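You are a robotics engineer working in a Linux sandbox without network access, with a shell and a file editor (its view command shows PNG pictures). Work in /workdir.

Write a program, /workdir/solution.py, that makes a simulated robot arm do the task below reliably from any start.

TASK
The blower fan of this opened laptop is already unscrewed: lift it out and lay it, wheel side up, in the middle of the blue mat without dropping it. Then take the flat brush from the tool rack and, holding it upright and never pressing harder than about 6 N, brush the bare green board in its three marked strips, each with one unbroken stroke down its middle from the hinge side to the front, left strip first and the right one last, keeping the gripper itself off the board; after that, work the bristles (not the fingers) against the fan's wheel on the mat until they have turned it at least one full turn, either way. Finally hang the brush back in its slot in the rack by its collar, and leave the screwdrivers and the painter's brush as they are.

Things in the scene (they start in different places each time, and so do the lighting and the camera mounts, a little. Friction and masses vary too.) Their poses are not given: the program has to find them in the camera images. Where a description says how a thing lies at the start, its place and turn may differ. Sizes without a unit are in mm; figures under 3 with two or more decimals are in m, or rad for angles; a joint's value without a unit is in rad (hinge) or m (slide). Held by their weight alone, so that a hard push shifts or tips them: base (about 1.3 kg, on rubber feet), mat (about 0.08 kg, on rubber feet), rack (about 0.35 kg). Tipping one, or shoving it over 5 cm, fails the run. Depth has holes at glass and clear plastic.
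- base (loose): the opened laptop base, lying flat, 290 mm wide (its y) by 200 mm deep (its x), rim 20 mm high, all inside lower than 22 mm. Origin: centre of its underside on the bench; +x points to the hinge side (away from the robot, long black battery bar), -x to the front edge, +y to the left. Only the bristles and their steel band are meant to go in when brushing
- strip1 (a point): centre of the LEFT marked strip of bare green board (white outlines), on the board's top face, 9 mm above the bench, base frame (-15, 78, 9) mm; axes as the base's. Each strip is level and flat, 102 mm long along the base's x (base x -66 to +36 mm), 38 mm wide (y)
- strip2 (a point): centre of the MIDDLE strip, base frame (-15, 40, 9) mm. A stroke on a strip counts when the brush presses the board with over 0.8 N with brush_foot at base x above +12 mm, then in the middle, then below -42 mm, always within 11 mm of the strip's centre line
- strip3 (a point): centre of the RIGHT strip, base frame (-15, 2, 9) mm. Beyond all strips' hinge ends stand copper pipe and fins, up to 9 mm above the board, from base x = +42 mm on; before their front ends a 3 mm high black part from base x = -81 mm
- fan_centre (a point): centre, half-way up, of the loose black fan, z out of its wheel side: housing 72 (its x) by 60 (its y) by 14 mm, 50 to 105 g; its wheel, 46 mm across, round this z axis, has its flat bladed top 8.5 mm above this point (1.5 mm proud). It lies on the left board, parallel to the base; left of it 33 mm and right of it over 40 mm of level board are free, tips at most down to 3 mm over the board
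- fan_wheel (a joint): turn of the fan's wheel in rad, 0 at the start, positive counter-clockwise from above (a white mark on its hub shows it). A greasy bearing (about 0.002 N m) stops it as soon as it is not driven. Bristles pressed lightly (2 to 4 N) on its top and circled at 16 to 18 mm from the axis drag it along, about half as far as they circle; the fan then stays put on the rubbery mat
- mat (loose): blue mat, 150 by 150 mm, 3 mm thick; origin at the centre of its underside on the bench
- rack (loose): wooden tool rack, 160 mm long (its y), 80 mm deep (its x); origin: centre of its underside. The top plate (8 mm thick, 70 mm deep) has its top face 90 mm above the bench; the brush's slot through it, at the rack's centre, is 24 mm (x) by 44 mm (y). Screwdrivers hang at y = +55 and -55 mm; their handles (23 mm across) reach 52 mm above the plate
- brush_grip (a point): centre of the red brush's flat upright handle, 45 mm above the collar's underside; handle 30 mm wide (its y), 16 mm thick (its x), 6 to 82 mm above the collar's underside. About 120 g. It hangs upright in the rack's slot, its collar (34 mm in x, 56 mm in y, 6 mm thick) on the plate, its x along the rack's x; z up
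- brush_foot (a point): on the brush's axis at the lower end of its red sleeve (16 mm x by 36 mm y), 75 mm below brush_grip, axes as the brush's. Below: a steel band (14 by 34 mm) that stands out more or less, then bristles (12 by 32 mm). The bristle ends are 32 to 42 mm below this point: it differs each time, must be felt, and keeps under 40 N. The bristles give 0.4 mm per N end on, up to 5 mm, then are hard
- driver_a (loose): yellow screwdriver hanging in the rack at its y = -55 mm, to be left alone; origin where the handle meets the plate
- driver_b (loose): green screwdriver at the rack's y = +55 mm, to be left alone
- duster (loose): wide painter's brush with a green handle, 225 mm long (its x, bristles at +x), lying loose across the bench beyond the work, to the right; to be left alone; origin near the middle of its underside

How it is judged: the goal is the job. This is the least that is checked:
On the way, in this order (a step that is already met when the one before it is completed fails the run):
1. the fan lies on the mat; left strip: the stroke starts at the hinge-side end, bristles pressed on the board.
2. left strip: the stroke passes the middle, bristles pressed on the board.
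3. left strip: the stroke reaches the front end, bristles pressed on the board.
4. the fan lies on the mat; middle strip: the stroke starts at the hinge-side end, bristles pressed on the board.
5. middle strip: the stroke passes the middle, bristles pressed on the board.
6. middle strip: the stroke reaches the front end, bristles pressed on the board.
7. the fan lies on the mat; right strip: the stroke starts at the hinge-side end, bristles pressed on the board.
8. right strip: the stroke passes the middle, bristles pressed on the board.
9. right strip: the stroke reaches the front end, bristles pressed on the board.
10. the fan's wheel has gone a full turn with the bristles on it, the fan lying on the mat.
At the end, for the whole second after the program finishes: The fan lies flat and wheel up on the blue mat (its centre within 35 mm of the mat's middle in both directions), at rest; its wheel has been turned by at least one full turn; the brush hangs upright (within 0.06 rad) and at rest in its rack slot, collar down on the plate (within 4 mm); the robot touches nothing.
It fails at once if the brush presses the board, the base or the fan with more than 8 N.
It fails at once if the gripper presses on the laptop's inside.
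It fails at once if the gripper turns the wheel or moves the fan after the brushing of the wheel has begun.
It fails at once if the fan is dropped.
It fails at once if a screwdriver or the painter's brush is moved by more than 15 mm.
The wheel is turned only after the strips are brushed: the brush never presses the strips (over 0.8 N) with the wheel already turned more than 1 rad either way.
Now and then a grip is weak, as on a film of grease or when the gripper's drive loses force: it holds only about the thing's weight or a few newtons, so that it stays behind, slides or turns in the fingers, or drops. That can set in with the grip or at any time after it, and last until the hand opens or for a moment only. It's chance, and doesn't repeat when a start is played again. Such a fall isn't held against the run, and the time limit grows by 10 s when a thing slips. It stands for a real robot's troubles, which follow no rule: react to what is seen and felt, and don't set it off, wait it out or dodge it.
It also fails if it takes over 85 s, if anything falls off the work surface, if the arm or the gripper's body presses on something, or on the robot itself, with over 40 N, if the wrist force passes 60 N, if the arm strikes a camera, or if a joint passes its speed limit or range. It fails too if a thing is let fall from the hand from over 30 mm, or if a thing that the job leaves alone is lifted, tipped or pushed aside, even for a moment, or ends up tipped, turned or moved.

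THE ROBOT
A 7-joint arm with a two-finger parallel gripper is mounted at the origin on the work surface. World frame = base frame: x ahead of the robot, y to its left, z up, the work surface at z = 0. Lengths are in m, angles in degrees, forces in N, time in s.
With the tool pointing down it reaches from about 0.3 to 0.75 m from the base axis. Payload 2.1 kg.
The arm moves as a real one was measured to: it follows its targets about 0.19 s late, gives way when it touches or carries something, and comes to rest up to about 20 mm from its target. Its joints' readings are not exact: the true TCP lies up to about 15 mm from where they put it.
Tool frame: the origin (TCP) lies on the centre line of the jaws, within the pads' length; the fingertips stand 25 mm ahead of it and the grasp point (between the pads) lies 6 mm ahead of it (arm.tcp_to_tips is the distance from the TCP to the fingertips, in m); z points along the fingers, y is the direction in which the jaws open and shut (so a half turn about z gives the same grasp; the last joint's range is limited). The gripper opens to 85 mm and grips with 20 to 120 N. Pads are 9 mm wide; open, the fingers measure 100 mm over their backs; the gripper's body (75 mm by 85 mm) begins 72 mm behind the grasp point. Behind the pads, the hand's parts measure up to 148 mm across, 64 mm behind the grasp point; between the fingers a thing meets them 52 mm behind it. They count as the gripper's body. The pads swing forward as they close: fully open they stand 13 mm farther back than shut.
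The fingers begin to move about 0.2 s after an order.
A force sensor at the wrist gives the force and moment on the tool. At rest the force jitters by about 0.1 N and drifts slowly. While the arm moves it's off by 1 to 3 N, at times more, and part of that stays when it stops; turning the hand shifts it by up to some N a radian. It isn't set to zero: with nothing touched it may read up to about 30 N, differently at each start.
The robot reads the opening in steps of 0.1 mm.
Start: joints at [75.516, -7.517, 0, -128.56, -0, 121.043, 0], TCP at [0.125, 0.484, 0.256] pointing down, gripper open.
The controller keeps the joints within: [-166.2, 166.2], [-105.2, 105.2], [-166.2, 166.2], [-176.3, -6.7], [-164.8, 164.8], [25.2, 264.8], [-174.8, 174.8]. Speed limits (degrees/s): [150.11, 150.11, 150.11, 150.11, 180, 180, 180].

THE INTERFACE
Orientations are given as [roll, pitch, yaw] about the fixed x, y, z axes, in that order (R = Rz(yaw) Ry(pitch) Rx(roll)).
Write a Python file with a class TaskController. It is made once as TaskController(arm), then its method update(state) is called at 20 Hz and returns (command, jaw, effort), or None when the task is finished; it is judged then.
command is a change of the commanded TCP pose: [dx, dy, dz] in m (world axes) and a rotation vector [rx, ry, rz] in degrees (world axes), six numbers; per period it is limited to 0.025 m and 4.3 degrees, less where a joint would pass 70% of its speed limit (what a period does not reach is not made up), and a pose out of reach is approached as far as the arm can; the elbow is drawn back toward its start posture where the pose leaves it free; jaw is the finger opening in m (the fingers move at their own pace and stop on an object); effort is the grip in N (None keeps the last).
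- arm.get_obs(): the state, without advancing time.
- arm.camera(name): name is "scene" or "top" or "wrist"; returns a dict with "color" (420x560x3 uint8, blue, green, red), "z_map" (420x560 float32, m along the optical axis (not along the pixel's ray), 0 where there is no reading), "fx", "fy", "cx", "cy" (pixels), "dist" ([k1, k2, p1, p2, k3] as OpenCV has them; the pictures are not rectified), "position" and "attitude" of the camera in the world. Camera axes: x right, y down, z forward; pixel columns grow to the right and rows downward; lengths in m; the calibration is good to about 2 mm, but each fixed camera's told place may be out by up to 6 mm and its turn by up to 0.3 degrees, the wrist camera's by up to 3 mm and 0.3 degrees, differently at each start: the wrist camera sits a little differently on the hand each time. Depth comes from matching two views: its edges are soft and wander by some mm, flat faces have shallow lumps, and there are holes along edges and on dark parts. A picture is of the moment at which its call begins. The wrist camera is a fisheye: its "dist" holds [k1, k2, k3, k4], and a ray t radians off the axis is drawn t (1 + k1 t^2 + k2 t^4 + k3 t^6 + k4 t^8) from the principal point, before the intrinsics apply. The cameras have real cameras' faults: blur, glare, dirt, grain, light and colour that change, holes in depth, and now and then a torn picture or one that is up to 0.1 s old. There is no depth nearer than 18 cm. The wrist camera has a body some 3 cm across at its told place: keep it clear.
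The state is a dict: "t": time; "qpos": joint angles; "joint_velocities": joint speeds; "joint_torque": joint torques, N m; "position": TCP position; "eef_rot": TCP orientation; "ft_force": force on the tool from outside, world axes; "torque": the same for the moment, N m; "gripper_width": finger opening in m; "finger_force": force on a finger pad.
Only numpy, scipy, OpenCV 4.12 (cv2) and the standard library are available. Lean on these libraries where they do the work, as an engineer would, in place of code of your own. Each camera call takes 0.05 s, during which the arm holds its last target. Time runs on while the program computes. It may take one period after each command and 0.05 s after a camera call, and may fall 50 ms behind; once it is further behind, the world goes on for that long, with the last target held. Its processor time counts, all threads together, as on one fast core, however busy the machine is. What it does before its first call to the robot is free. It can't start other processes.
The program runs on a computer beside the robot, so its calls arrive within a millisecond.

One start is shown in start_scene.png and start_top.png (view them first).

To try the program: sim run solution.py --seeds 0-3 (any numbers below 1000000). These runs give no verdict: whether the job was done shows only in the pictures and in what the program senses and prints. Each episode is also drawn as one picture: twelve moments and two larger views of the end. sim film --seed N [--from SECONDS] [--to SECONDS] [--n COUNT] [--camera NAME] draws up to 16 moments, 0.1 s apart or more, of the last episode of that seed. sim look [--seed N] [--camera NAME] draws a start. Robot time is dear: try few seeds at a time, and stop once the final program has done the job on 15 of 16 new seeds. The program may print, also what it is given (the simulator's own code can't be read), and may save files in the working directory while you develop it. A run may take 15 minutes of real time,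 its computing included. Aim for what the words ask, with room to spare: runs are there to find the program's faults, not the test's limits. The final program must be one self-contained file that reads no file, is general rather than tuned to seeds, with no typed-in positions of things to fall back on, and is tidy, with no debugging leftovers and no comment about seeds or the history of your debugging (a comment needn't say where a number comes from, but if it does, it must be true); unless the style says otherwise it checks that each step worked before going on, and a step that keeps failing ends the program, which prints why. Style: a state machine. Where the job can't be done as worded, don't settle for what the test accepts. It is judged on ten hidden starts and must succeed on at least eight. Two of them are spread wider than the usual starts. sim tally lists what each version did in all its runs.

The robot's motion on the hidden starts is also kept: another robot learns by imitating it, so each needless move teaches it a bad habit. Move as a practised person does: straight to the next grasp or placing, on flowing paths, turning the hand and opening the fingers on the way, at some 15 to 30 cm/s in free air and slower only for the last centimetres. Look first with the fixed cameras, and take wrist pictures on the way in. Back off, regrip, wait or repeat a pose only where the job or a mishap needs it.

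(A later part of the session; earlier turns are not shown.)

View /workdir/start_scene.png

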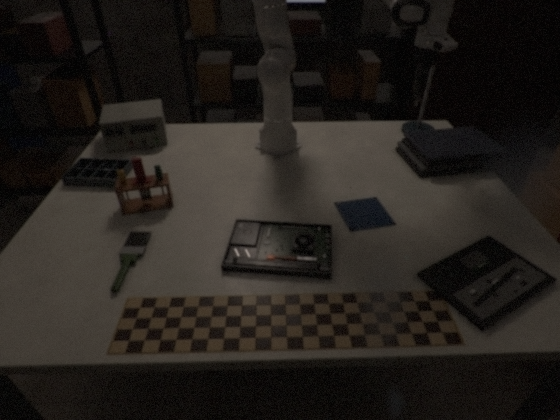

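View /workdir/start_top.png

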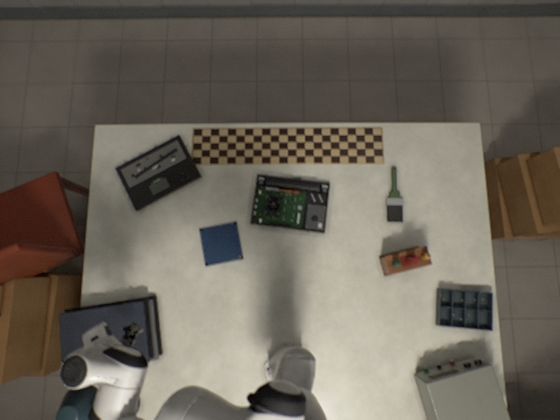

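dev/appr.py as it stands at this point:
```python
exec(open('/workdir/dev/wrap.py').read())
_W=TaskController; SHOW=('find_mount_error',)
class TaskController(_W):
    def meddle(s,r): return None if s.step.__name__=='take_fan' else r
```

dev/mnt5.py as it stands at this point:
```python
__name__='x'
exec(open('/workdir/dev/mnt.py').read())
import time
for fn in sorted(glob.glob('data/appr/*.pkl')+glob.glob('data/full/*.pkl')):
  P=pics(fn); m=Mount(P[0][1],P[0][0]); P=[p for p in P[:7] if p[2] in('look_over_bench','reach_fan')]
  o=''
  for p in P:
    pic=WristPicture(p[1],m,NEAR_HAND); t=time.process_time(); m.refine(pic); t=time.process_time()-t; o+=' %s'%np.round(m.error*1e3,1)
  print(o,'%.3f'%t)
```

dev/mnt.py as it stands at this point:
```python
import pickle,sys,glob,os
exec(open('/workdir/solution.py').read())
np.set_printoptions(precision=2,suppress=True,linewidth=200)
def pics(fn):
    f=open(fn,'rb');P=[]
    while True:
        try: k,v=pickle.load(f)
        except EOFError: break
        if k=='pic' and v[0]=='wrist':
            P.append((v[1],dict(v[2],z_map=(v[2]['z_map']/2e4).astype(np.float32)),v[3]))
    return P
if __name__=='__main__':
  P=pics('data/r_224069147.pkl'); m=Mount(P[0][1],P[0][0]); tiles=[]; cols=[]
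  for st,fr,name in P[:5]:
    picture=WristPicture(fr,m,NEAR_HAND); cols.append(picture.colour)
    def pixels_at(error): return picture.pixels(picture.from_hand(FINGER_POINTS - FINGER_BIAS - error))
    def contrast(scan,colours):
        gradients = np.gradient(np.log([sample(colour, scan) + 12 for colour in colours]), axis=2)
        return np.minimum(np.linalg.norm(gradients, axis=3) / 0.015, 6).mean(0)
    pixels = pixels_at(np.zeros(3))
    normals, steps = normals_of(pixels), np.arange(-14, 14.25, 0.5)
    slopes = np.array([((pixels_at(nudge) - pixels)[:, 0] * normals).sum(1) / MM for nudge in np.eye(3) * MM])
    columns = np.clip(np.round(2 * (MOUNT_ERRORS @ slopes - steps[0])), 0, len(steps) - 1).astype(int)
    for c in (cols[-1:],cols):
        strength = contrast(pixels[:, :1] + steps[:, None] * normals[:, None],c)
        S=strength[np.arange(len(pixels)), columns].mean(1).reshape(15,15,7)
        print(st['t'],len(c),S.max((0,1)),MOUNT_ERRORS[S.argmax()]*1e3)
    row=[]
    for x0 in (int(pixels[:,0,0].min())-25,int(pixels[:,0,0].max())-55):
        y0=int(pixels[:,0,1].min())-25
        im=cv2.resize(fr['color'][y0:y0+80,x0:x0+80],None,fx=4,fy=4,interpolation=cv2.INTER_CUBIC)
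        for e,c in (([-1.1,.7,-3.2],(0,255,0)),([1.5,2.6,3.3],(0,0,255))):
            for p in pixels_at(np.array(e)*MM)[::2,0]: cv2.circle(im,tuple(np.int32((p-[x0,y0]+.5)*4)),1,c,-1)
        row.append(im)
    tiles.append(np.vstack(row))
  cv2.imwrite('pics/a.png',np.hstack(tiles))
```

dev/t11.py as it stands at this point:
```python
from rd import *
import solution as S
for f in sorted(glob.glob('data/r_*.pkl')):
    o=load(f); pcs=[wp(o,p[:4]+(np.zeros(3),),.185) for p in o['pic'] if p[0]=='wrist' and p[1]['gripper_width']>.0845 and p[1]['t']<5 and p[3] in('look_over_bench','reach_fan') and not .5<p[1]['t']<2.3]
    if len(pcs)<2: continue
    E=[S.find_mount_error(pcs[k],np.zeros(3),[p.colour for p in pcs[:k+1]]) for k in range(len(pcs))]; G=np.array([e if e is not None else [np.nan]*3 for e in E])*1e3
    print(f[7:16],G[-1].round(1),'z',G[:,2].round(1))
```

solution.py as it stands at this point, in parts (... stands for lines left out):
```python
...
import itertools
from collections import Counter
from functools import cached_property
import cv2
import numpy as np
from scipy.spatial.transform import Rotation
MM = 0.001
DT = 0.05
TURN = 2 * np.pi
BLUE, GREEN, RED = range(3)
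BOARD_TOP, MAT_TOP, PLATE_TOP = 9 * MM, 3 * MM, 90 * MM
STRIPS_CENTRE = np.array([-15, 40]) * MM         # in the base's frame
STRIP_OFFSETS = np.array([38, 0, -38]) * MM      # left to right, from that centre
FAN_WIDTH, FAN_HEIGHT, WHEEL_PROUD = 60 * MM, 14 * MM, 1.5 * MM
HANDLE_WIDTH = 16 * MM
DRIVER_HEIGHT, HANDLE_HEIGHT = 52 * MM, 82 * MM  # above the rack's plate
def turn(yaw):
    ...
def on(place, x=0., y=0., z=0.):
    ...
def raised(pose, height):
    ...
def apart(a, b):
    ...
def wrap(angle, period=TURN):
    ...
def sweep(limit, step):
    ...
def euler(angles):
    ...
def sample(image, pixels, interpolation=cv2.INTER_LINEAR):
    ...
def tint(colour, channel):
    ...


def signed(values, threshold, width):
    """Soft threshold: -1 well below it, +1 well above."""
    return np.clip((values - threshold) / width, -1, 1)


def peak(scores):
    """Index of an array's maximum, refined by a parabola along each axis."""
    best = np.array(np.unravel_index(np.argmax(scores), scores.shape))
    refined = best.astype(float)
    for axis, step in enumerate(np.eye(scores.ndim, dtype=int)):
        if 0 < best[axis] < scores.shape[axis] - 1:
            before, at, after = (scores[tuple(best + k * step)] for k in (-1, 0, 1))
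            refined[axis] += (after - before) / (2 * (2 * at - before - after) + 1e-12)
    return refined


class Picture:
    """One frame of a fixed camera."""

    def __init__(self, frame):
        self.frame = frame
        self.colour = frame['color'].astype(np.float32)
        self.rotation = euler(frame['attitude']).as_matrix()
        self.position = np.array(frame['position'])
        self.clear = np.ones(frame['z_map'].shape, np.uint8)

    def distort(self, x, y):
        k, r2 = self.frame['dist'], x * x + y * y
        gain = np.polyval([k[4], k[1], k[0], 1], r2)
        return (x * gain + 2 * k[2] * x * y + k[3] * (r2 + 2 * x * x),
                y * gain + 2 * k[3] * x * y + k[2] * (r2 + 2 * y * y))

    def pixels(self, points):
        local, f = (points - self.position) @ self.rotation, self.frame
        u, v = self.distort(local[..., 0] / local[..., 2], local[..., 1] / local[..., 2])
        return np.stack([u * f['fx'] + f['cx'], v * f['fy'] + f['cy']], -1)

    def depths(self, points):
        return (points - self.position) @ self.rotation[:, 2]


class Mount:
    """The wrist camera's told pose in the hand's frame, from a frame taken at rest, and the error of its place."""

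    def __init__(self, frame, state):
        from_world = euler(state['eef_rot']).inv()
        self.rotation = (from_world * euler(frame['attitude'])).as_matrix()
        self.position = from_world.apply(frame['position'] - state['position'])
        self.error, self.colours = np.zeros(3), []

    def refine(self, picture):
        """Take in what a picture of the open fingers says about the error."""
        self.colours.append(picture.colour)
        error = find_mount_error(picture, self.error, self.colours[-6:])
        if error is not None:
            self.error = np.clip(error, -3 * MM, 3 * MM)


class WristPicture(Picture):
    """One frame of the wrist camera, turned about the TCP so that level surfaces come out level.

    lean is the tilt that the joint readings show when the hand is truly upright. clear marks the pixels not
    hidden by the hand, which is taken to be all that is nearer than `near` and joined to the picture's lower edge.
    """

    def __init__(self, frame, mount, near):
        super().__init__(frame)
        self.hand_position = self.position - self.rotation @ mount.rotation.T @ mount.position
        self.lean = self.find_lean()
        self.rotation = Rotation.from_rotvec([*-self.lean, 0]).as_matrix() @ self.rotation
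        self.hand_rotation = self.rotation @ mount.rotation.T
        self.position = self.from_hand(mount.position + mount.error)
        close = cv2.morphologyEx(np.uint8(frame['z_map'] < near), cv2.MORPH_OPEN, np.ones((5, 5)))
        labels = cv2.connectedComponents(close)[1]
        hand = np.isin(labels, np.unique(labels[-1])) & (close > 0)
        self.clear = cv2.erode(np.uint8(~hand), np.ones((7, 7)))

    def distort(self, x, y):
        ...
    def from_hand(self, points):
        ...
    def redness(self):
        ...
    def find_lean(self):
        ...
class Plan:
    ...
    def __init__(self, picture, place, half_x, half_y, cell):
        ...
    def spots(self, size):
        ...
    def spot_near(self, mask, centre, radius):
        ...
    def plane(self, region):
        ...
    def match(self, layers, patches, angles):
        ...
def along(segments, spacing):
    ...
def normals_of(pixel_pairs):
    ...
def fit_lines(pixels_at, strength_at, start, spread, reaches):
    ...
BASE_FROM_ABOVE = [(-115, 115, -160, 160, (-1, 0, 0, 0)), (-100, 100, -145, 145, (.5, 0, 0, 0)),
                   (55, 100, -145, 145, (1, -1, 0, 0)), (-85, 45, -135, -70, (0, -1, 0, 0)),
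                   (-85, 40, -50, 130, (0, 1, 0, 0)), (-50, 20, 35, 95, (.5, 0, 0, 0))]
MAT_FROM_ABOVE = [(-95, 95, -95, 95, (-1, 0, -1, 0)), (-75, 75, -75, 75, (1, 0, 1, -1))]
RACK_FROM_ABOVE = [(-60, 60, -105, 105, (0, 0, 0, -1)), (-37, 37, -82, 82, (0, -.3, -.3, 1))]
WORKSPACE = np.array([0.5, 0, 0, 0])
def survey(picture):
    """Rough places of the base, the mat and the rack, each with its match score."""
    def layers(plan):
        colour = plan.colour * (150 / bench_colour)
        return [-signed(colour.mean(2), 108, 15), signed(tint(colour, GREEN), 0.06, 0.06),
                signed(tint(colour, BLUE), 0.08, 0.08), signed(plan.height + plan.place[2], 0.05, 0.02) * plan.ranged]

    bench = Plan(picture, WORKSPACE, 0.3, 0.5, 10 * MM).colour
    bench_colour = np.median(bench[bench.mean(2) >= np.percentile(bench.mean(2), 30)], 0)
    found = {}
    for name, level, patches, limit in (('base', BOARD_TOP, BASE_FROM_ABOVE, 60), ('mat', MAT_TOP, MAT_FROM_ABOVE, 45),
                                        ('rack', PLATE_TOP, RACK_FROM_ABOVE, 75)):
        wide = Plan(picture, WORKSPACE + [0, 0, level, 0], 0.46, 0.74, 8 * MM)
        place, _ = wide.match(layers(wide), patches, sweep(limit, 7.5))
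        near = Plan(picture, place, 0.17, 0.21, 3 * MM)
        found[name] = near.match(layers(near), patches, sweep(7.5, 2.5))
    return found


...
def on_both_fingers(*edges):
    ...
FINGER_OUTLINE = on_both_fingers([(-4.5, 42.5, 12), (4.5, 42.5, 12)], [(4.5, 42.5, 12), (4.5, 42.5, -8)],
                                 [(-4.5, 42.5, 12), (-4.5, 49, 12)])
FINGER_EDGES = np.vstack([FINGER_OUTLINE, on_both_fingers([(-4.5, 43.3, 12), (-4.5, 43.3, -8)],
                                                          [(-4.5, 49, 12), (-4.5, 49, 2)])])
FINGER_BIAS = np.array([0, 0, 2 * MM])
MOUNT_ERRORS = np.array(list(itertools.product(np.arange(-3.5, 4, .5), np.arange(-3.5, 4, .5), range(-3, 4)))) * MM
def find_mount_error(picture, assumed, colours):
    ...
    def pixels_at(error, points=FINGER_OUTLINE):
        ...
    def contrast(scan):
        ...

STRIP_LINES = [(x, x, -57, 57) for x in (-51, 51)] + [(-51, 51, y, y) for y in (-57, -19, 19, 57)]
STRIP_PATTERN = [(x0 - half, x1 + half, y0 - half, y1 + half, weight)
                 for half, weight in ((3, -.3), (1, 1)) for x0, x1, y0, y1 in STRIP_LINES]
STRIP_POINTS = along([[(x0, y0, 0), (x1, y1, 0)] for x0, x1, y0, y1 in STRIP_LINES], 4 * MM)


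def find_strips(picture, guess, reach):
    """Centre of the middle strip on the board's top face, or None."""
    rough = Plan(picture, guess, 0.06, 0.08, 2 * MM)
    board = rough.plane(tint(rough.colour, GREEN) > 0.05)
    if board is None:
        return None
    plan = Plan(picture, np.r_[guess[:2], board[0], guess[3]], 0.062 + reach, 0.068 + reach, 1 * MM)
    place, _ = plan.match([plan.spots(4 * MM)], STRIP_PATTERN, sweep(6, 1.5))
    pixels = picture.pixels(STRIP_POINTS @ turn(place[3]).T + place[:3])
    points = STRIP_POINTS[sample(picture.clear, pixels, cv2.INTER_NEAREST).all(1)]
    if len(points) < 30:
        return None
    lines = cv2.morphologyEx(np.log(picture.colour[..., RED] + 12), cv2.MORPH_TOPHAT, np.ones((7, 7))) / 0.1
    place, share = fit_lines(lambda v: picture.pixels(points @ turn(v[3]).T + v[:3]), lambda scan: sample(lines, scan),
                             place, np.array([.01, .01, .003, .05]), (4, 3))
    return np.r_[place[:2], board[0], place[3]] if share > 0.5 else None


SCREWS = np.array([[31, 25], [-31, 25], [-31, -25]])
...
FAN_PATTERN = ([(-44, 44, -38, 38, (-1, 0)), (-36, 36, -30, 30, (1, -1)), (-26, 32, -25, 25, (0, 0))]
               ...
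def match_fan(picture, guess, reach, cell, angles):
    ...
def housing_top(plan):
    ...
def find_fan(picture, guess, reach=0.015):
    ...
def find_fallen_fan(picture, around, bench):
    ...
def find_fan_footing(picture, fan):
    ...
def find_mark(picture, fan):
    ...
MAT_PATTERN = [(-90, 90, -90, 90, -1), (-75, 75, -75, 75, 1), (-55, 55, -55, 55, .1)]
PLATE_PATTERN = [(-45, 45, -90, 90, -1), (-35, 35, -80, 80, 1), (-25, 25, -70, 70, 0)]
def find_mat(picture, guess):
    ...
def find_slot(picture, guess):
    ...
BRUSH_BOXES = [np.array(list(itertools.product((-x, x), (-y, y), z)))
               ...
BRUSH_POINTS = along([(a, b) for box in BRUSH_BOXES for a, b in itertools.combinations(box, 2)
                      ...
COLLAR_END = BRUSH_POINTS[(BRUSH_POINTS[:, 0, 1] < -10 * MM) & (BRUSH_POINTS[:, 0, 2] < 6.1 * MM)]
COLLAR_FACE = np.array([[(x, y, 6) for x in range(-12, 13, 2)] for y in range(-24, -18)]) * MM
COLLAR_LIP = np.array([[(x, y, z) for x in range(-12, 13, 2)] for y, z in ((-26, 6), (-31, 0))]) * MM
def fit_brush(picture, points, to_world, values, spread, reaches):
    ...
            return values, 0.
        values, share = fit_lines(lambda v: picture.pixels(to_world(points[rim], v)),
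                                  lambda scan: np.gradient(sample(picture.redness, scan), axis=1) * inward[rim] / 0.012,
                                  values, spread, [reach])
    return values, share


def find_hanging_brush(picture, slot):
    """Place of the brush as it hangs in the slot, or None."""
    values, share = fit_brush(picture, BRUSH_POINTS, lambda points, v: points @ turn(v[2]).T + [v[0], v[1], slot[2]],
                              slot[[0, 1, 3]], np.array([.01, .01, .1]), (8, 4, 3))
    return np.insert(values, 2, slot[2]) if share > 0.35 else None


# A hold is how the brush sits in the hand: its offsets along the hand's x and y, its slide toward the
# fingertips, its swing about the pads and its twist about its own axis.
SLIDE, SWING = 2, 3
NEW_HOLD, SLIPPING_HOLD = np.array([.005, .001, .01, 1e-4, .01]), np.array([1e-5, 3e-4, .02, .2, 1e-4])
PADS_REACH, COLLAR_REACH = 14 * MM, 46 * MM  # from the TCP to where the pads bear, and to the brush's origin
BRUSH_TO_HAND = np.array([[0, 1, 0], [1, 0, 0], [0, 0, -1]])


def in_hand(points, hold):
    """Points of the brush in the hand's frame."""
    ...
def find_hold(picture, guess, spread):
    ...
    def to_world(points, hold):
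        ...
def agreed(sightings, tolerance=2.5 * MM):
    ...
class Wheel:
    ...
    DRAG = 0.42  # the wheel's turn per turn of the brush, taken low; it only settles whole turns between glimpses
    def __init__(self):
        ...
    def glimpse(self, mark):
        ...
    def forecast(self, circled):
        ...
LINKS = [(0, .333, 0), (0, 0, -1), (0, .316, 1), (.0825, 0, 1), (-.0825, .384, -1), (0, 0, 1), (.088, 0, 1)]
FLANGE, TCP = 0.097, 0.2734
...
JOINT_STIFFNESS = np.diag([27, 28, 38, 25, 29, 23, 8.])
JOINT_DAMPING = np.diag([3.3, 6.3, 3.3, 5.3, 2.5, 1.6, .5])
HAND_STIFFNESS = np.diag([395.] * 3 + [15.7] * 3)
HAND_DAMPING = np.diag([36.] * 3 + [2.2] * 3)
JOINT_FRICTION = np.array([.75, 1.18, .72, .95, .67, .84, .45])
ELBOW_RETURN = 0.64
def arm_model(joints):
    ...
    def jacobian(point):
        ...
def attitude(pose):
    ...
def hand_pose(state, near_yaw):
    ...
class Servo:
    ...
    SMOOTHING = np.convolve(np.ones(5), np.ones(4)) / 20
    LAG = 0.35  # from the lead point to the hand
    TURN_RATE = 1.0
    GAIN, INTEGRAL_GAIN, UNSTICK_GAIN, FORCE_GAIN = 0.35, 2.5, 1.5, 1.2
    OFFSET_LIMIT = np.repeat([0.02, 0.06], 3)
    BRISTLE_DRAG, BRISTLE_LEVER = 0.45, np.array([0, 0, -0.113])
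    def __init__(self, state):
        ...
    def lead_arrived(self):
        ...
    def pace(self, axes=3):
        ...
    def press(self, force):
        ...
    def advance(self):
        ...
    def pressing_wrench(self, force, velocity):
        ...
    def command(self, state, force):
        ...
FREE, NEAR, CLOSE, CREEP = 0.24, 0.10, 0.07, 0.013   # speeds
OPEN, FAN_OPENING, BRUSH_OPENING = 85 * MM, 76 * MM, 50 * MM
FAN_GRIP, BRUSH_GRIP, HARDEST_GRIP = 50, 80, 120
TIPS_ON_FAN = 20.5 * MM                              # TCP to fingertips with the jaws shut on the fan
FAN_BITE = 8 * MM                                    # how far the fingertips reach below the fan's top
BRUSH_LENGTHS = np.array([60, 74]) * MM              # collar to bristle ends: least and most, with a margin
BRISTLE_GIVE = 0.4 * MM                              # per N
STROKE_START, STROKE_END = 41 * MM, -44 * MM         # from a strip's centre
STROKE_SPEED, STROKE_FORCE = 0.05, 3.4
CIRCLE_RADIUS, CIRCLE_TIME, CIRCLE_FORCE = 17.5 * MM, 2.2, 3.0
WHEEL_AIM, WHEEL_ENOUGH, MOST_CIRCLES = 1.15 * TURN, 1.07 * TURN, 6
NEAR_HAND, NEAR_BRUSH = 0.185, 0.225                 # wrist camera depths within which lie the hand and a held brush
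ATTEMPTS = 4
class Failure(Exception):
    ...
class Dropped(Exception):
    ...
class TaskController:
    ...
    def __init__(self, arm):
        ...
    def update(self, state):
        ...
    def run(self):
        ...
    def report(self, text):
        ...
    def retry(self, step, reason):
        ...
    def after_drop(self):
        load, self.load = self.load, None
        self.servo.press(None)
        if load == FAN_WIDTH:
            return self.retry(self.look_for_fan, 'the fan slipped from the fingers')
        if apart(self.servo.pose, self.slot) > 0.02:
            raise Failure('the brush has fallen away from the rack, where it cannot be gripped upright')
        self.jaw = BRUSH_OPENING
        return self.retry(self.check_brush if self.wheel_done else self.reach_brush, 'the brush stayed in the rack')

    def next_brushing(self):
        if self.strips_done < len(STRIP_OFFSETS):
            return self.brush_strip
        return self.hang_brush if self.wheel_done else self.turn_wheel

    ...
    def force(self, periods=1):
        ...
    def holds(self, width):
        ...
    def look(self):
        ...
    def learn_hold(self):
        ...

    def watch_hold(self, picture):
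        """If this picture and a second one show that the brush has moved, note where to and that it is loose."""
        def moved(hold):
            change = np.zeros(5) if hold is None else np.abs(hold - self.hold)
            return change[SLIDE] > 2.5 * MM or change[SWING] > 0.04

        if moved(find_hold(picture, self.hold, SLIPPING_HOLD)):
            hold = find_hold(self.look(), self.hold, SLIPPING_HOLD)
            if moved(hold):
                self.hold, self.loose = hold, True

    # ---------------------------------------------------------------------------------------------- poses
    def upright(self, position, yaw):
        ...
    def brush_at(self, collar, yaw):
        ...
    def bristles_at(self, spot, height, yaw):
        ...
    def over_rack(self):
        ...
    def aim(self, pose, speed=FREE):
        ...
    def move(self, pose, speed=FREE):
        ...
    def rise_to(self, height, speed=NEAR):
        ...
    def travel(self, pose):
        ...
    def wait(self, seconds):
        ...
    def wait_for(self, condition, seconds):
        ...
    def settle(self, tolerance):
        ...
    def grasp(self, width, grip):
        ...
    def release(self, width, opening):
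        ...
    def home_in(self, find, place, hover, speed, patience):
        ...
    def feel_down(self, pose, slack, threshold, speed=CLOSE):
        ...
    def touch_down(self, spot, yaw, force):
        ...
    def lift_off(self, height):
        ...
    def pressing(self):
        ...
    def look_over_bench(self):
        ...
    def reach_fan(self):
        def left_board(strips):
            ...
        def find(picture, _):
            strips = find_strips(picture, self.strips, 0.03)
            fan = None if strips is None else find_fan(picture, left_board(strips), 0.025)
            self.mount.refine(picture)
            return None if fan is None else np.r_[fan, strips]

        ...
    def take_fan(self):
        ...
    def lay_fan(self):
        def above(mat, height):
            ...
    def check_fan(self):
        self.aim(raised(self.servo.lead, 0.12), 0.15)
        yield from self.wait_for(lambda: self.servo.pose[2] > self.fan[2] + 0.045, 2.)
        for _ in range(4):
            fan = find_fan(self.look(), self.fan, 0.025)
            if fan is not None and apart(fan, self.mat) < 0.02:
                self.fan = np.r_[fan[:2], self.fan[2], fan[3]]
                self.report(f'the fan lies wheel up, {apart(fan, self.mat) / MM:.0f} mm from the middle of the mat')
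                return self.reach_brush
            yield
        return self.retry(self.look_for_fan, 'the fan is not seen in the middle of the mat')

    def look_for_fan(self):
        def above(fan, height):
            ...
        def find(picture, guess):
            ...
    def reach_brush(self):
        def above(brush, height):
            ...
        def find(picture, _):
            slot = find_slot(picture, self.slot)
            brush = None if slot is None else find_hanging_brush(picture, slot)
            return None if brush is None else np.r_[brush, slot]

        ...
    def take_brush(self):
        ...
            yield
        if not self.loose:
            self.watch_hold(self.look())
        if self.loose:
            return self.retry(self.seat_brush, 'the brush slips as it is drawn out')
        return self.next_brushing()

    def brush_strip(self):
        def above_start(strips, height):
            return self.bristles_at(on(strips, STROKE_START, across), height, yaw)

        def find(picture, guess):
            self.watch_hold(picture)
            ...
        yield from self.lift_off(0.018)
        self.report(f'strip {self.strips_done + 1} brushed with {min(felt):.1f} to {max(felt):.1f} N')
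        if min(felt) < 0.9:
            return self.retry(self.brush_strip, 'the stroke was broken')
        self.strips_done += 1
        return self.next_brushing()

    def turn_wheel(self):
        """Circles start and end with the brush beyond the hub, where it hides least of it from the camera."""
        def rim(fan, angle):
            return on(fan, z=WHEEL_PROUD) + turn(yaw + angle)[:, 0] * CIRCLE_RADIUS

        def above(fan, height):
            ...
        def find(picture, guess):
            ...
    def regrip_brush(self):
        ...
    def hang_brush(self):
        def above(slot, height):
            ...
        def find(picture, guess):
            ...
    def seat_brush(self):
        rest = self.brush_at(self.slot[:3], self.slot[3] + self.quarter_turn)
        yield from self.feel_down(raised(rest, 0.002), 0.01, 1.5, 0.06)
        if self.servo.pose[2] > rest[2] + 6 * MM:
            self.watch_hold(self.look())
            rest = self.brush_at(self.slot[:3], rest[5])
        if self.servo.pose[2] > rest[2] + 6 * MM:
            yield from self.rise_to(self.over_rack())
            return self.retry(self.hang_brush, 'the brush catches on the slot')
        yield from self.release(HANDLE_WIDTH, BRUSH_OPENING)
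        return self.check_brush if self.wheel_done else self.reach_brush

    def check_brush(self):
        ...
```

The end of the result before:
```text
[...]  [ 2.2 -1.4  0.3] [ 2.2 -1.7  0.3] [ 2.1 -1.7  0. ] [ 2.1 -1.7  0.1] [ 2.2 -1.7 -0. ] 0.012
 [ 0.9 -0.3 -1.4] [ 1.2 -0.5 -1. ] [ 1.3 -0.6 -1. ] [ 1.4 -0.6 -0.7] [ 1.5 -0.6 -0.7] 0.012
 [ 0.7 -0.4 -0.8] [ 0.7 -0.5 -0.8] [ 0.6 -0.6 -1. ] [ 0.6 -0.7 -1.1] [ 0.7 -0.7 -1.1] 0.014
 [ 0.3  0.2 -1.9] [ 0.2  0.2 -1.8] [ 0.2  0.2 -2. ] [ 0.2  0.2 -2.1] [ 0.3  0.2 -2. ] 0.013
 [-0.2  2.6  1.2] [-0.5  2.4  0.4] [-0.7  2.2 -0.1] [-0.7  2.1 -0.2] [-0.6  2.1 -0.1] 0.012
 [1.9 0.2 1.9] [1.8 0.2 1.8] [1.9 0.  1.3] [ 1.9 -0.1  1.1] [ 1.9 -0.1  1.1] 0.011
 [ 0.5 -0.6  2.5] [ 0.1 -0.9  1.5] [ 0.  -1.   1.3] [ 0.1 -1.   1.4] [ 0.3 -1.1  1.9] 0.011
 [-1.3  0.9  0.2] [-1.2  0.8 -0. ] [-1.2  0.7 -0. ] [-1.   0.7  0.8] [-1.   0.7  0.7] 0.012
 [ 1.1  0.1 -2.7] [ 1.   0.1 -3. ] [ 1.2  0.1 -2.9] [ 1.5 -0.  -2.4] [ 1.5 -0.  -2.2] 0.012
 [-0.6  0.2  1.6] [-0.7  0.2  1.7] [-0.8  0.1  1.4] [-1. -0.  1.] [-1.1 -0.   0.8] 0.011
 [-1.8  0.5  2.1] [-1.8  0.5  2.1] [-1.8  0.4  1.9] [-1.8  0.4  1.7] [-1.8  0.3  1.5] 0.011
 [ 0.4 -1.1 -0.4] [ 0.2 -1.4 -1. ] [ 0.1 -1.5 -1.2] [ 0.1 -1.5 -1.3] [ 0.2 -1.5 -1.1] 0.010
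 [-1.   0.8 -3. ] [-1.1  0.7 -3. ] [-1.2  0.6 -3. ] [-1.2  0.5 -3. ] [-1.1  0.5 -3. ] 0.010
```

```bash
cd /workdir && awk 'length>120' solution.py; sim run solution.py --seeds 400-403 | grep -v drawn; sim run solution.py --seeds 404-407 | grep -v drawn
```

```text
seed 400: ran (49.98 s, 0.23 s of it while the program computed)
  peaks (forces smoothed over 0.04 s; joint_speed as a share of its limit): {'wrist_N': 5.32, 'joint_speed': 0.29}
  printed:
     10.5 s  the fan lies wheel up, 1 mm from the middle of the mat
     22.6 s  strip 1 brushed with 2.8 to 3.8 N
     26.4 s  strip 2 brushed with 2.6 to 3.6 N
     30.2 s  strip 3 brushed with 2.5 to 4.0 N
     41.5 s  the wheel has made 1.44 turns, pressed with up to 3.7 N
     48.6 s  done: the brush hangs 1.9 mm from the middle of its slot
seed 401: ran (50.42 s, 0.22 s of it while the program computed)
  peaks (forces smoothed over 0.04 s; joint_speed as a share of its limit): {'wrist_N': 5.15, 'joint_speed': 0.29}
  printed:
      9.6 s  the fan lies wheel up, 0 mm from the middle of the mat
     23.0 s  strip 1 brushed with 2.4 to 4.0 N
     26.7 s  strip 2 brushed with 2.7 to 3.8 N
     30.4 s  strip 3 brushed with 2.3 to 3.5 N
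     41.7 s  the wheel has made 1.29 turns, pressed with up to 4.4 N
     49.1 s  done: the brush hangs 1.4 mm from the middle of its slot
seed 402: ran (51.57 s, 0.22 s of it while the program computed)
  peaks (forces smoothed over 0.04 s; joint_speed as a share of its limit): {'wrist_N': 5.3, 'joint_speed': 0.24}
  printed:
     10.7 s  the fan lies wheel up, 0 mm from the middle of the mat
     23.5 s  strip 1 brushed with 3.1 to 3.7 N
     27.3 s  strip 2 brushed with 2.6 to 4.0 N
     31.1 s  strip 3 brushed with 3.0 to 3.9 N
     42.7 s  the wheel has made 1.34 turns, pressed with up to 4.3 N
     50.2 s  done: the brush hangs 2.3 mm from the middle of its slot
seed 403: ran (50.26 s, 0.21 s of it while the program computed)
  peaks (forces smoothed over 0.04 s; joint_speed as a share of its limit): {'wrist_N': 5.18, 'joint_speed': 0.25}
  printed:
     10.3 s  the fan lies wheel up, 2 mm from the middle of the mat
     22.9 s  strip 1 brushed with 2.6 to 4.3 N
     26.8 s  strip 2 brushed with 2.8 to 4.2 N
     30.5 s  strip 3 brushed with 2.7 to 3.9 N
     41.8 s  the wheel has made 1.45 turns, pressed with up to 3.9 N
     48.9 s  done: the brush hangs 1.1 mm from the middle of its slot
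4 run
seed 404: ran (50.21 s, 0.36 s of it while the program computed)
  peaks (forces smoothed over 0.04 s; joint_speed as a share of its limit): {'wrist_N': 3.72, 'joint_speed': 0.29}
  printed:
     11.0 s  the fan lies wheel up, 1 mm from the middle of the mat
     23.1 s  strip 1 brushed with 2.8 to 4.0 N
     26.9 s  strip 2 brushed with 2.4 to 3.8 N
     30.7 s  strip 3 brushed with 2.6 to 3.4 N
     42.2 s  the wheel has made 1.37 turns, pressed with up to 4.4 N
     48.9 s  done: the brush hangs 1.4 mm from the middle of its slot
seed 405: ran (48.73 s, 0.08 s of it while the program computed)
  peaks (forces smoothed over 0.04 s; joint_speed as a share of its limit): {'wrist_N': 4.31, 'joint_speed': 0.27}
  printed:
      9.2 s  the fan lies wheel up, 1 mm from the middle of the mat
     22.1 s  strip 1 brushed with 3.1 to 4.0 N
     25.9 s  strip 2 brushed with 2.6 to 4.0 N
     29.8 s  strip 3 brushed with 2.8 to 3.8 N
     40.4 s  the wheel has made 1.36 turns, pressed with up to 4.0 N
     47.4 s  done: the brush hangs 1.8 mm from the middle of its slot
seed 406: ran (17.22 s, 0.12 s of it while the program computed)
  peaks (forces smoothed over 0.04 s; joint_speed as a share of its limit): {'wrist_N': 4.72, 'joint_speed': 0.18}
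  printed:
      9.3 s  the wrist camera cannot make out the mat; going on with lay_fan
     11.5 s  the wrist camera cannot make out the mat; going on with lay_fan
     13.7 s  the wrist camera cannot make out the mat; going on with lay_fan
     15.9 s  stopped in lay_fan: the wrist camera cannot make out the mat (4 times)
seed 407: ran (56.18 s, 0.42 s of it while the program computed)
  peaks (forces smoothed over 0.04 s; joint_speed as a share of its limit): {'wrist_N': 5.63, 'joint_speed': 0.24}
  printed:
      5.9 s  the fan slipped from the fingers; going on with look_for_fan
     10.0 s  the fan slipped from the fingers; going on with look_for_fan
     18.2 s  the fan lies wheel up, 1 mm from the middle of the mat
     29.8 s  strip 1 brushed with 2.2 to 4.2 N
     33.5 s  strip 2 brushed with 2.6 to 3.9 N
     37.2 s  strip 3 brushed with 2.6 to 3.5 N
     47.9 s  the wheel has made 1.38 turns, pressed with up to 4.0 N
     54.8 s  done: the brush hangs 1.3 mm from the middle of its slot
4 run
```

View /workdir/pics/film_96_406.png

```bash
cd /workdir && ls pics/*_406.png; cat > dev/stop.py <<'E'
exec(open('/workdir/dev/wrap.py').read())
_W=TaskController; SHOW=('survey',)
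class TaskController(_W):
    def meddle(s,r): return None if s.state['t']>9.3 else r
E
sim run dev/stop.py --seeds 406
```

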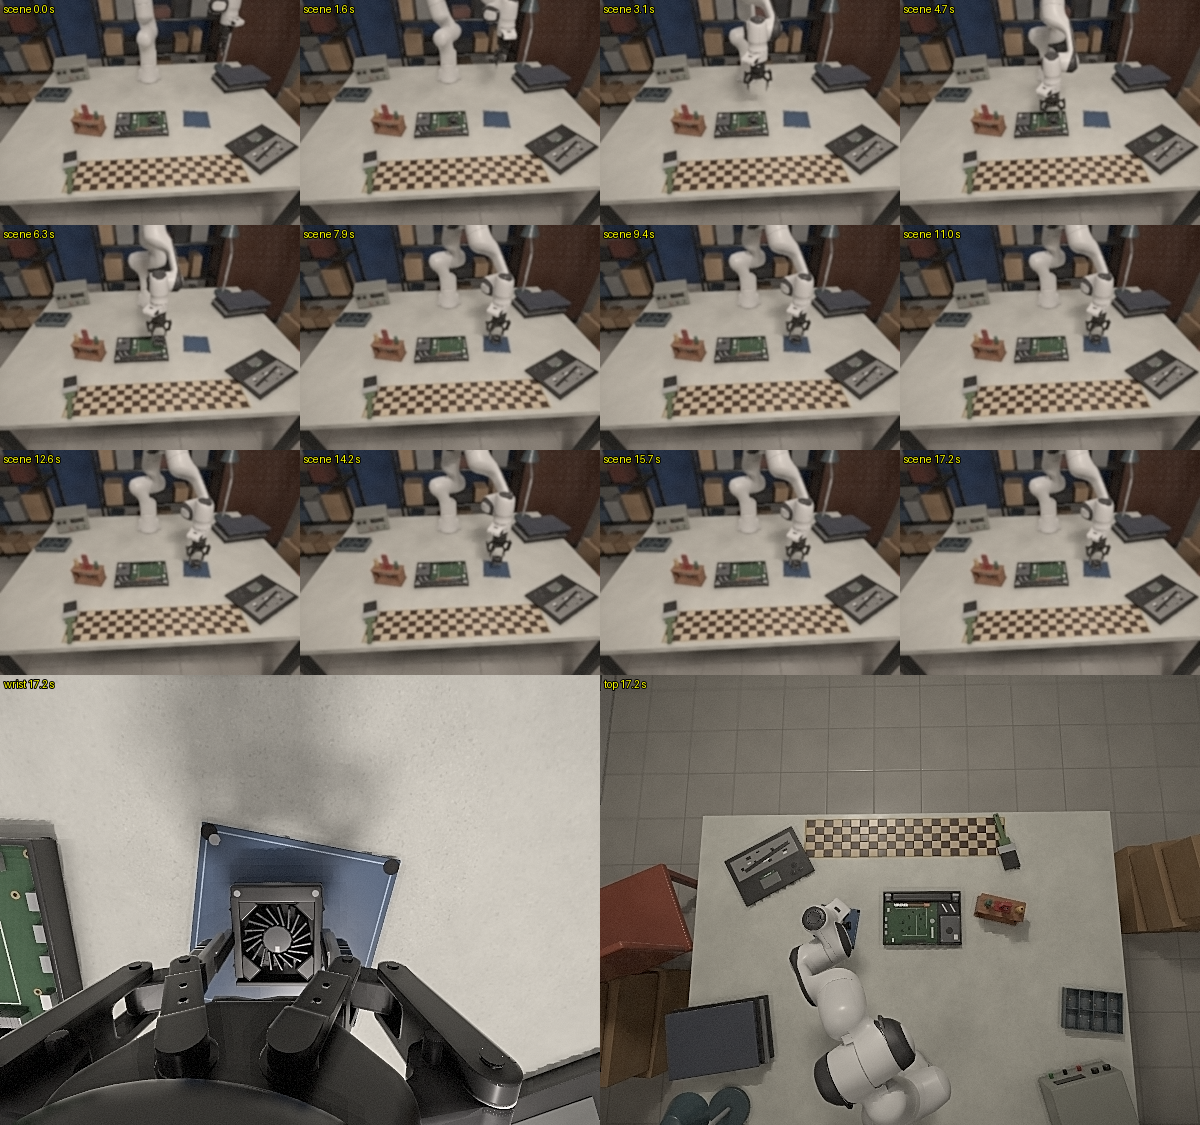

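```text
pics/film_96_406.png
seed 406: ran (10.62 s, 0.17 s of it while the program computed)
  peaks (forces smoothed over 0.04 s; joint_speed as a share of its limit): {'wrist_N': 4.76, 'joint_speed': 0.18}
  printed:
    /workdir/data/r_224724138.pkl
       0.00 survey {'base': (array([ 0.5321, -0.068 ,  0.009 , -0.0035]), np.float32(0.8157202)), 'mat': (array([ 0.502 ,  0.2498,  0.003 , -0.1455]), np.float32(0.9617546)), 'rack': (array([ 0.5611, -0.3448,  0.09  , -0.2165]), np.float32(0.9156822))}
       7.47 find_mat None
       7.67 find_mat None
       7.88 find_mat None
       8.07 find_mat None
       8.28 find_mat None
       8.47 find_mat None
       8.68 find_mat None
       8.88 find_mat None
       9.07 find_mat None
       9.28 find_mat None
seed 406 drawn, picture: /workdir/pics/film_97_406.png
1 run
```

```bash
cd /workdir && cat > dev/mat.py <<'E'
__name__='x'
exec(open('/workdir/dev/mnt.py').read())
np.set_printoptions(precision=4)
T=[]
for fn in ['data/r_224724138.pkl']+sorted(glob.glob('data/full/*.pkl')):
  f=open(fn,'rb')
  while True:
    k,v=pickle.load(f)
    if k=='note' and v[1][0]=='survey': guess=v[1][1]['mat'][0]; break
  P=pics(fn); m=Mount(P[0][1],P[0][0]); print(fn)
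  for i,p in enumerate([p for p in P if p[2]=='lay_fan'][:4]):
    picture=WristPicture(p[1],m,NEAR_HAND)
    rough = Plan(picture, guess, 0.1, 0.1, 3 * MM)
    top = rough.plane(tint(rough.colour, BLUE) > 0.1)
    if top is None: print('none'); continue
    plan = Plan(picture, np.r_[guess[:2], top[0], guess[3]], 0.135, 0.135, 2.5 * MM)
    L=signed(tint(plan.colour, BLUE), 0.1, 0.05) * plan.seen
    print(top,plan.match([L], MAT_PATTERN, sweep(6, 3)),plan.seen.mean())
    if i in(0,3): T.append(cv2.resize(np.vstack([plan.colour,np.dstack([L*127+128]*3)]),None,fx=1.3,fy=1.3))
cv2.imwrite('pics/a.png',np.hstack(T))
E
python3 dev/mat.py
```

View /workdir/pics/a.png

```text
data/r_224724138.pkl
[ 0.0076  0.0052 -0.0002] (array([ 0.5118,  0.2539,  0.0076, -0.2178]), np.float32(0.1718494)) 0.5860617793115057
[ 0.0072 -0.0042 -0.0015] (array([ 0.5133,  0.2554,  0.0072, -0.1585]), np.float32(0.15587051)) 0.5752882753976938
[ 0.0073 -0.0041  0.0014] (array([ 0.5141,  0.2558,  0.0073, -0.141 ]), np.float32(0.16906908)) 0.5582863395337093
[ 0.0073 -0.0031 -0.0002] (array([ 0.5138,  0.2555,  0.0073, -0.1437]), np.float32(0.1829969)) 0.5431360996549112
data/full/r_223517099.pkl
[ 0.0057 -0.0031 -0.0015] (array([ 0.5155, -0.2577,  0.0057, -0.2079]), np.float32(0.5810031)) 0.5764666273882669
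[ 0.0056 -0.0004 -0.001 ] (array([ 0.5165, -0.2564,  0.0056, -0.207 ]), np.float32(0.58901006)) 0.5625789074993688
[0.0057 0.0013 0.0006] (array([ 0.5168, -0.2562,  0.0057, -0.2059]), np.float32(0.5833937)) 0.5507112195943102
data/full/r_223517105.pkl
[ 0.0095 -0.0024  0.0002] (array([ 0.4175,  0.3557,  0.0095, -0.1506]), np.float32(0.5859489)) 0.5970877872232977
[ 0.0095 -0.0008  0.0001] (array([ 0.4174,  0.3558,  0.0095, -0.1513]), np.float32(0.5665739)) 0.5901860112785119
[ 0.0095 -0.0009 -0.0006] (array([ 0.4179,  0.3559,  0.0095, -0.147 ]), np.float32(0.5622001)) 0.5850517633195859
data/full/r_223517197.pkl
[ 0.0091 -0.0039  0.0003] (array([ 0.3635, -0.3685,  0.0091, -0.144 ]), np.float32(0.46870166)) 0.6152680750778554
[ 0.0093 -0.0023 -0.0012] (array([ 0.3631, -0.3695,  0.0093, -0.1608]), np.float32(0.43020096)) 0.5994444912044441
[ 0.0093 -0.0008 -0.0003] (array([ 0.364 , -0.3687,  0.0093, -0.1383]), np.float32(0.43051758)) 0.5875768032993856
data/full/r_223517359.pkl
[ 0.0069 -0.0033 -0.0011] (array([ 0.4143, -0.3955,  0.0069, -0.0147]), np.float32(0.34670427)) 0.5908593552731252
[ 0.007  -0.0013 -0.0005] (array([ 0.4123, -0.3918,  0.007 , -0.117 ]), np.float32(0.33342075)) 0.5806750273545997
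[ 0.0071 -0.0026  0.0007] (array([ 0.4151, -0.3937,  0.0071, -0.01  ]), np.float32(0.36311498)) 0.5728474034172207
[ 0.0072 -0.0053  0.0003] (array([ 0.4155, -0.3919,  0.0072, -0.0126]), np.float32(0.368928)) 0.5684706674522346
data/full/r_224069147.pkl
[ 0.0067 -0.0002 -0.0014] (array([ 0.5709,  0.2786,  0.0067, -0.2511]), np.float32(0.47352335)) 0.6067671071458631
[ 0.0066 -0.0015  0.0005] (array([ 0.5716,  0.2805,  0.0066, -0.2217]), np.float32(0.4821317)) 0.586482619308139
[ 0.0066 -0.0023 -0.0016] (array([ 0.5714,  0.2803,  0.0066, -0.2224]), np.float32(0.4856788)) 0.5822742193418062
[ WARN:0@1.147] global loadsave.cpp:1063 imwrite_ Unsupported depth image for selected encoder is fallbacked to CV_8U.
```

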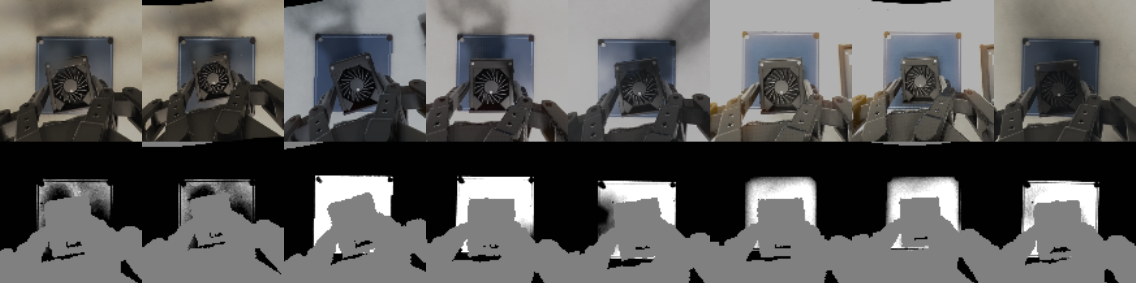

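```bash
cd /workdir && cp solution.py dev/before_wb.py && python3 - <<'E'
s=open('solution.py').read()
s=s.replace('''def peak(scores):''','''def bench_colour(colour):
    """The bench's colour in an image that shows much of it, among things that are mostly darker."""
    brightness = colour.mean(2)
    return np.median(colour[brightness >= np.percentile(brightness, 70)], 0)


def peak(scores):''')
s=s.replace('''        super().__init__(frame)
        self.hand_position''','''        super().__init__(frame)
        white = bench_colour(self.colour[:300:6, ::6]) + 1
        self.colour *= white.mean() / white
        self.hand_position''')
s=s.replace('"""One frame of the wrist camera, turned about the TCP so that level surfaces come out level.','"""One frame of the wrist camera, white-balanced and turned about the TCP so that level surfaces come out level.')
open('solution.py','w').write(s)
E
cat > dev/replay.py <<'E'
import pickle,glob,numpy as np
np.set_printoptions(precision=2,suppress=True,linewidth=200)
M=[{},{}]
exec(open('dev/before_wb.py').read(),M[0]); exec(open('solution.py').read(),M[1])
from collections import defaultdict
R=defaultdict(list)
for fn in sorted(glob.glob('data/*/r_*.pkl')+glob.glob('data/r_*.pkl')):
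  f=open(fn,'rb'); P=[];N=[]
  while True:
    try: k,v=pickle.load(f)
    except EOFError: break
    if k=='pic' and v[0]=='wrist': P.append((v[1],dict(v[2],z_map=(v[2]['z_map']/2e4).astype(np.float32)),v[3],v[4]))
    if k=='note': N.append(v)
  sv=[n[1][1] for n in N if n[1][0]=='survey'][0]
  def near(name,t):
    c=[n for n in N if n[1][0]==name and n[1][1] is not None]
    return min(c,key=lambda n:abs(n[0]-t))[1][1] if c else sv['mat'][0]
  W=np.array([M[1]['bench_colour'](p[1]['color'][:300:6,::6].astype(float)) for p in P]); W/=W.mean(1,keepdims=True)
  print(fn[-13:],'B',W[:,0].min().round(2),W[:,0].max().round(2),'G',W[:,1].min().round(2),W[:,1].max().round(2),'R',W[:,2].min().round(2),W[:,2].max().round(2))
  for st,fr,step,err in P:
    t=st['t']; held=abs(st['gripper_width']-.016)<.007; out=[]
    for m in M:
      mt=m['Mount'](P[0][1],P[0][0]); mt.error=err; p=m['WristPicture'](fr,mt,.225 if held else .185); o={}
      if step in('reach_fan',) : o['strips']=m['find_strips'](p,near('find_strips',t),.03); o['fan']=m['find_fan'](p,near('find_fan',t))
      if step=='lay_fan': o['mat']=m['find_mat'](p,sv['mat'][0])
      if step in('reach_brush','check_brush'):
        o['slot']=m['find_slot'](p,near('find_slot',t)); o['brush']=m['find_hanging_brush'](p,near('find_slot',t))
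      if step=='brush_strip': o['strips2']=m['find_strips'](p,near('find_strips',t),.01)
      if step=='turn_wheel': 
        k=m['find_mark'](p,near('find_fan',t)); o['mark']=None if k is None else np.array([k*.01])
      if held: o['hold']=m['find_hold'](p,near('find_hold',t),m['SLIPPING_HOLD'])
      out.append(o)
    for k in out[0]:
      a,b=out[0][k],out[1][k]; R[k].append((a is not None,b is not None,0 if a is None or b is None else np.abs(a-b)[:3].max()*1e3))
for k,v in R.items(): v=np.array(v); print(k,len(v),v[:,:2].sum(0),'diff mm',np.percentile(v[:,2],[50,95,100]))
E
python3 dev/replay.py; python3 dev/mat.py 2>/dev/null | grep -o 'float32([0-9.]*' | tr '\n' ' '
```

```text
224253947.pkl B 0.96 0.97 G 1.0 1.0 R 1.03 1.04
224254105.pkl B 0.98 0.99 G 1.0 1.01 R 1.01 1.01
224254121.pkl B 0.94 0.96 G 1.01 1.02 R 1.03 1.04
224254369.pkl B 0.94 0.98 G 1.01 1.02 R 1.01 1.05
224273716.pkl B 0.98 0.99 G 0.99 1.0 R 1.02 1.03
224274074.pkl B 1.0 1.0 G 1.0 1.0 R 1.0 1.01
224274382.pkl B 1.01 1.01 G 1.0 1.0 R 0.99 0.99
224274531.pkl B 0.99 1.0 G 1.0 1.01 R 1.0 1.0
224293176.pkl B 0.95 0.97 G 1.02 1.03 R 1.01 1.02
224295684.pkl B 0.97 0.98 G 1.0 1.01 R 1.02 1.02
224296156.pkl B 0.97 0.98 G 1.0 1.0 R 1.02 1.03
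224296669.pkl B 0.98 0.99 G 1.0 1.01 R 1.01 1.02
224313035.pkl B 0.94 0.96 G 1.01 1.02 R 1.02 1.04
224315288.pkl B 0.95 0.96 G 1.01 1.01 R 1.03 1.03
224316324.pkl B 0.99 1.0 G 1.0 1.0 R 1.0 1.01
224318629.pkl B 1.0 1.01 G 0.99 0.99 R 1.0 1.01
223517099.pkl B 1.01 1.02 G 1.0 1.01 R 0.98 0.99
223517105.pkl B 0.98 0.99 G 1.0 1.0 R 1.01 1.02
223517197.pkl B 0.99 1.0 G 0.99 1.0 R 1.0 1.01
223517359.pkl B 1.0 1.0 G 1.0 1.0 R 1.0 1.0
224069147.pkl B 0.92 0.96 G 1.01 1.02 R 1.03 1.07
224724138.pkl B 0.9 0.92 G 1.02 1.03 R 1.06 1.08
strips 88 [88. 88.] diff mm [0.   0.01 0.02]
fan 88 [88. 88.] diff mm [0.   0.02 0.03]
mat 26 [16. 26.] diff mm [0.   0.64 0.67]
slot 20 [20. 20.] diff mm [0.   0.   0.02]
brush 20 [20. 20.] diff mm [0.   0.01 0.03]
hold 122 [119. 119.] diff mm [0.   0.06 0.38]
strips2 46 [46. 46.] diff mm [0.   0.01 0.03]
mark 45 [36. 36.] diff mm [0.   0.06 0.09]
float32(0.53827906 float32(0.5132032 float32(0.533033 float32(0.52134174 float32(0.5784967 float32(0.58683133 float32(0.58152694 float32(0.5913915 float32(0.57276607 float32(0.5736544 float32(0.46903306 float32(0.43020096 float32(0.43051758 float32(0.34670427 float32(0.33342075 float32(0.36311498 float32(0.368928 float32(0.5542399 float32(0.5462617 float32(0.54049045
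```

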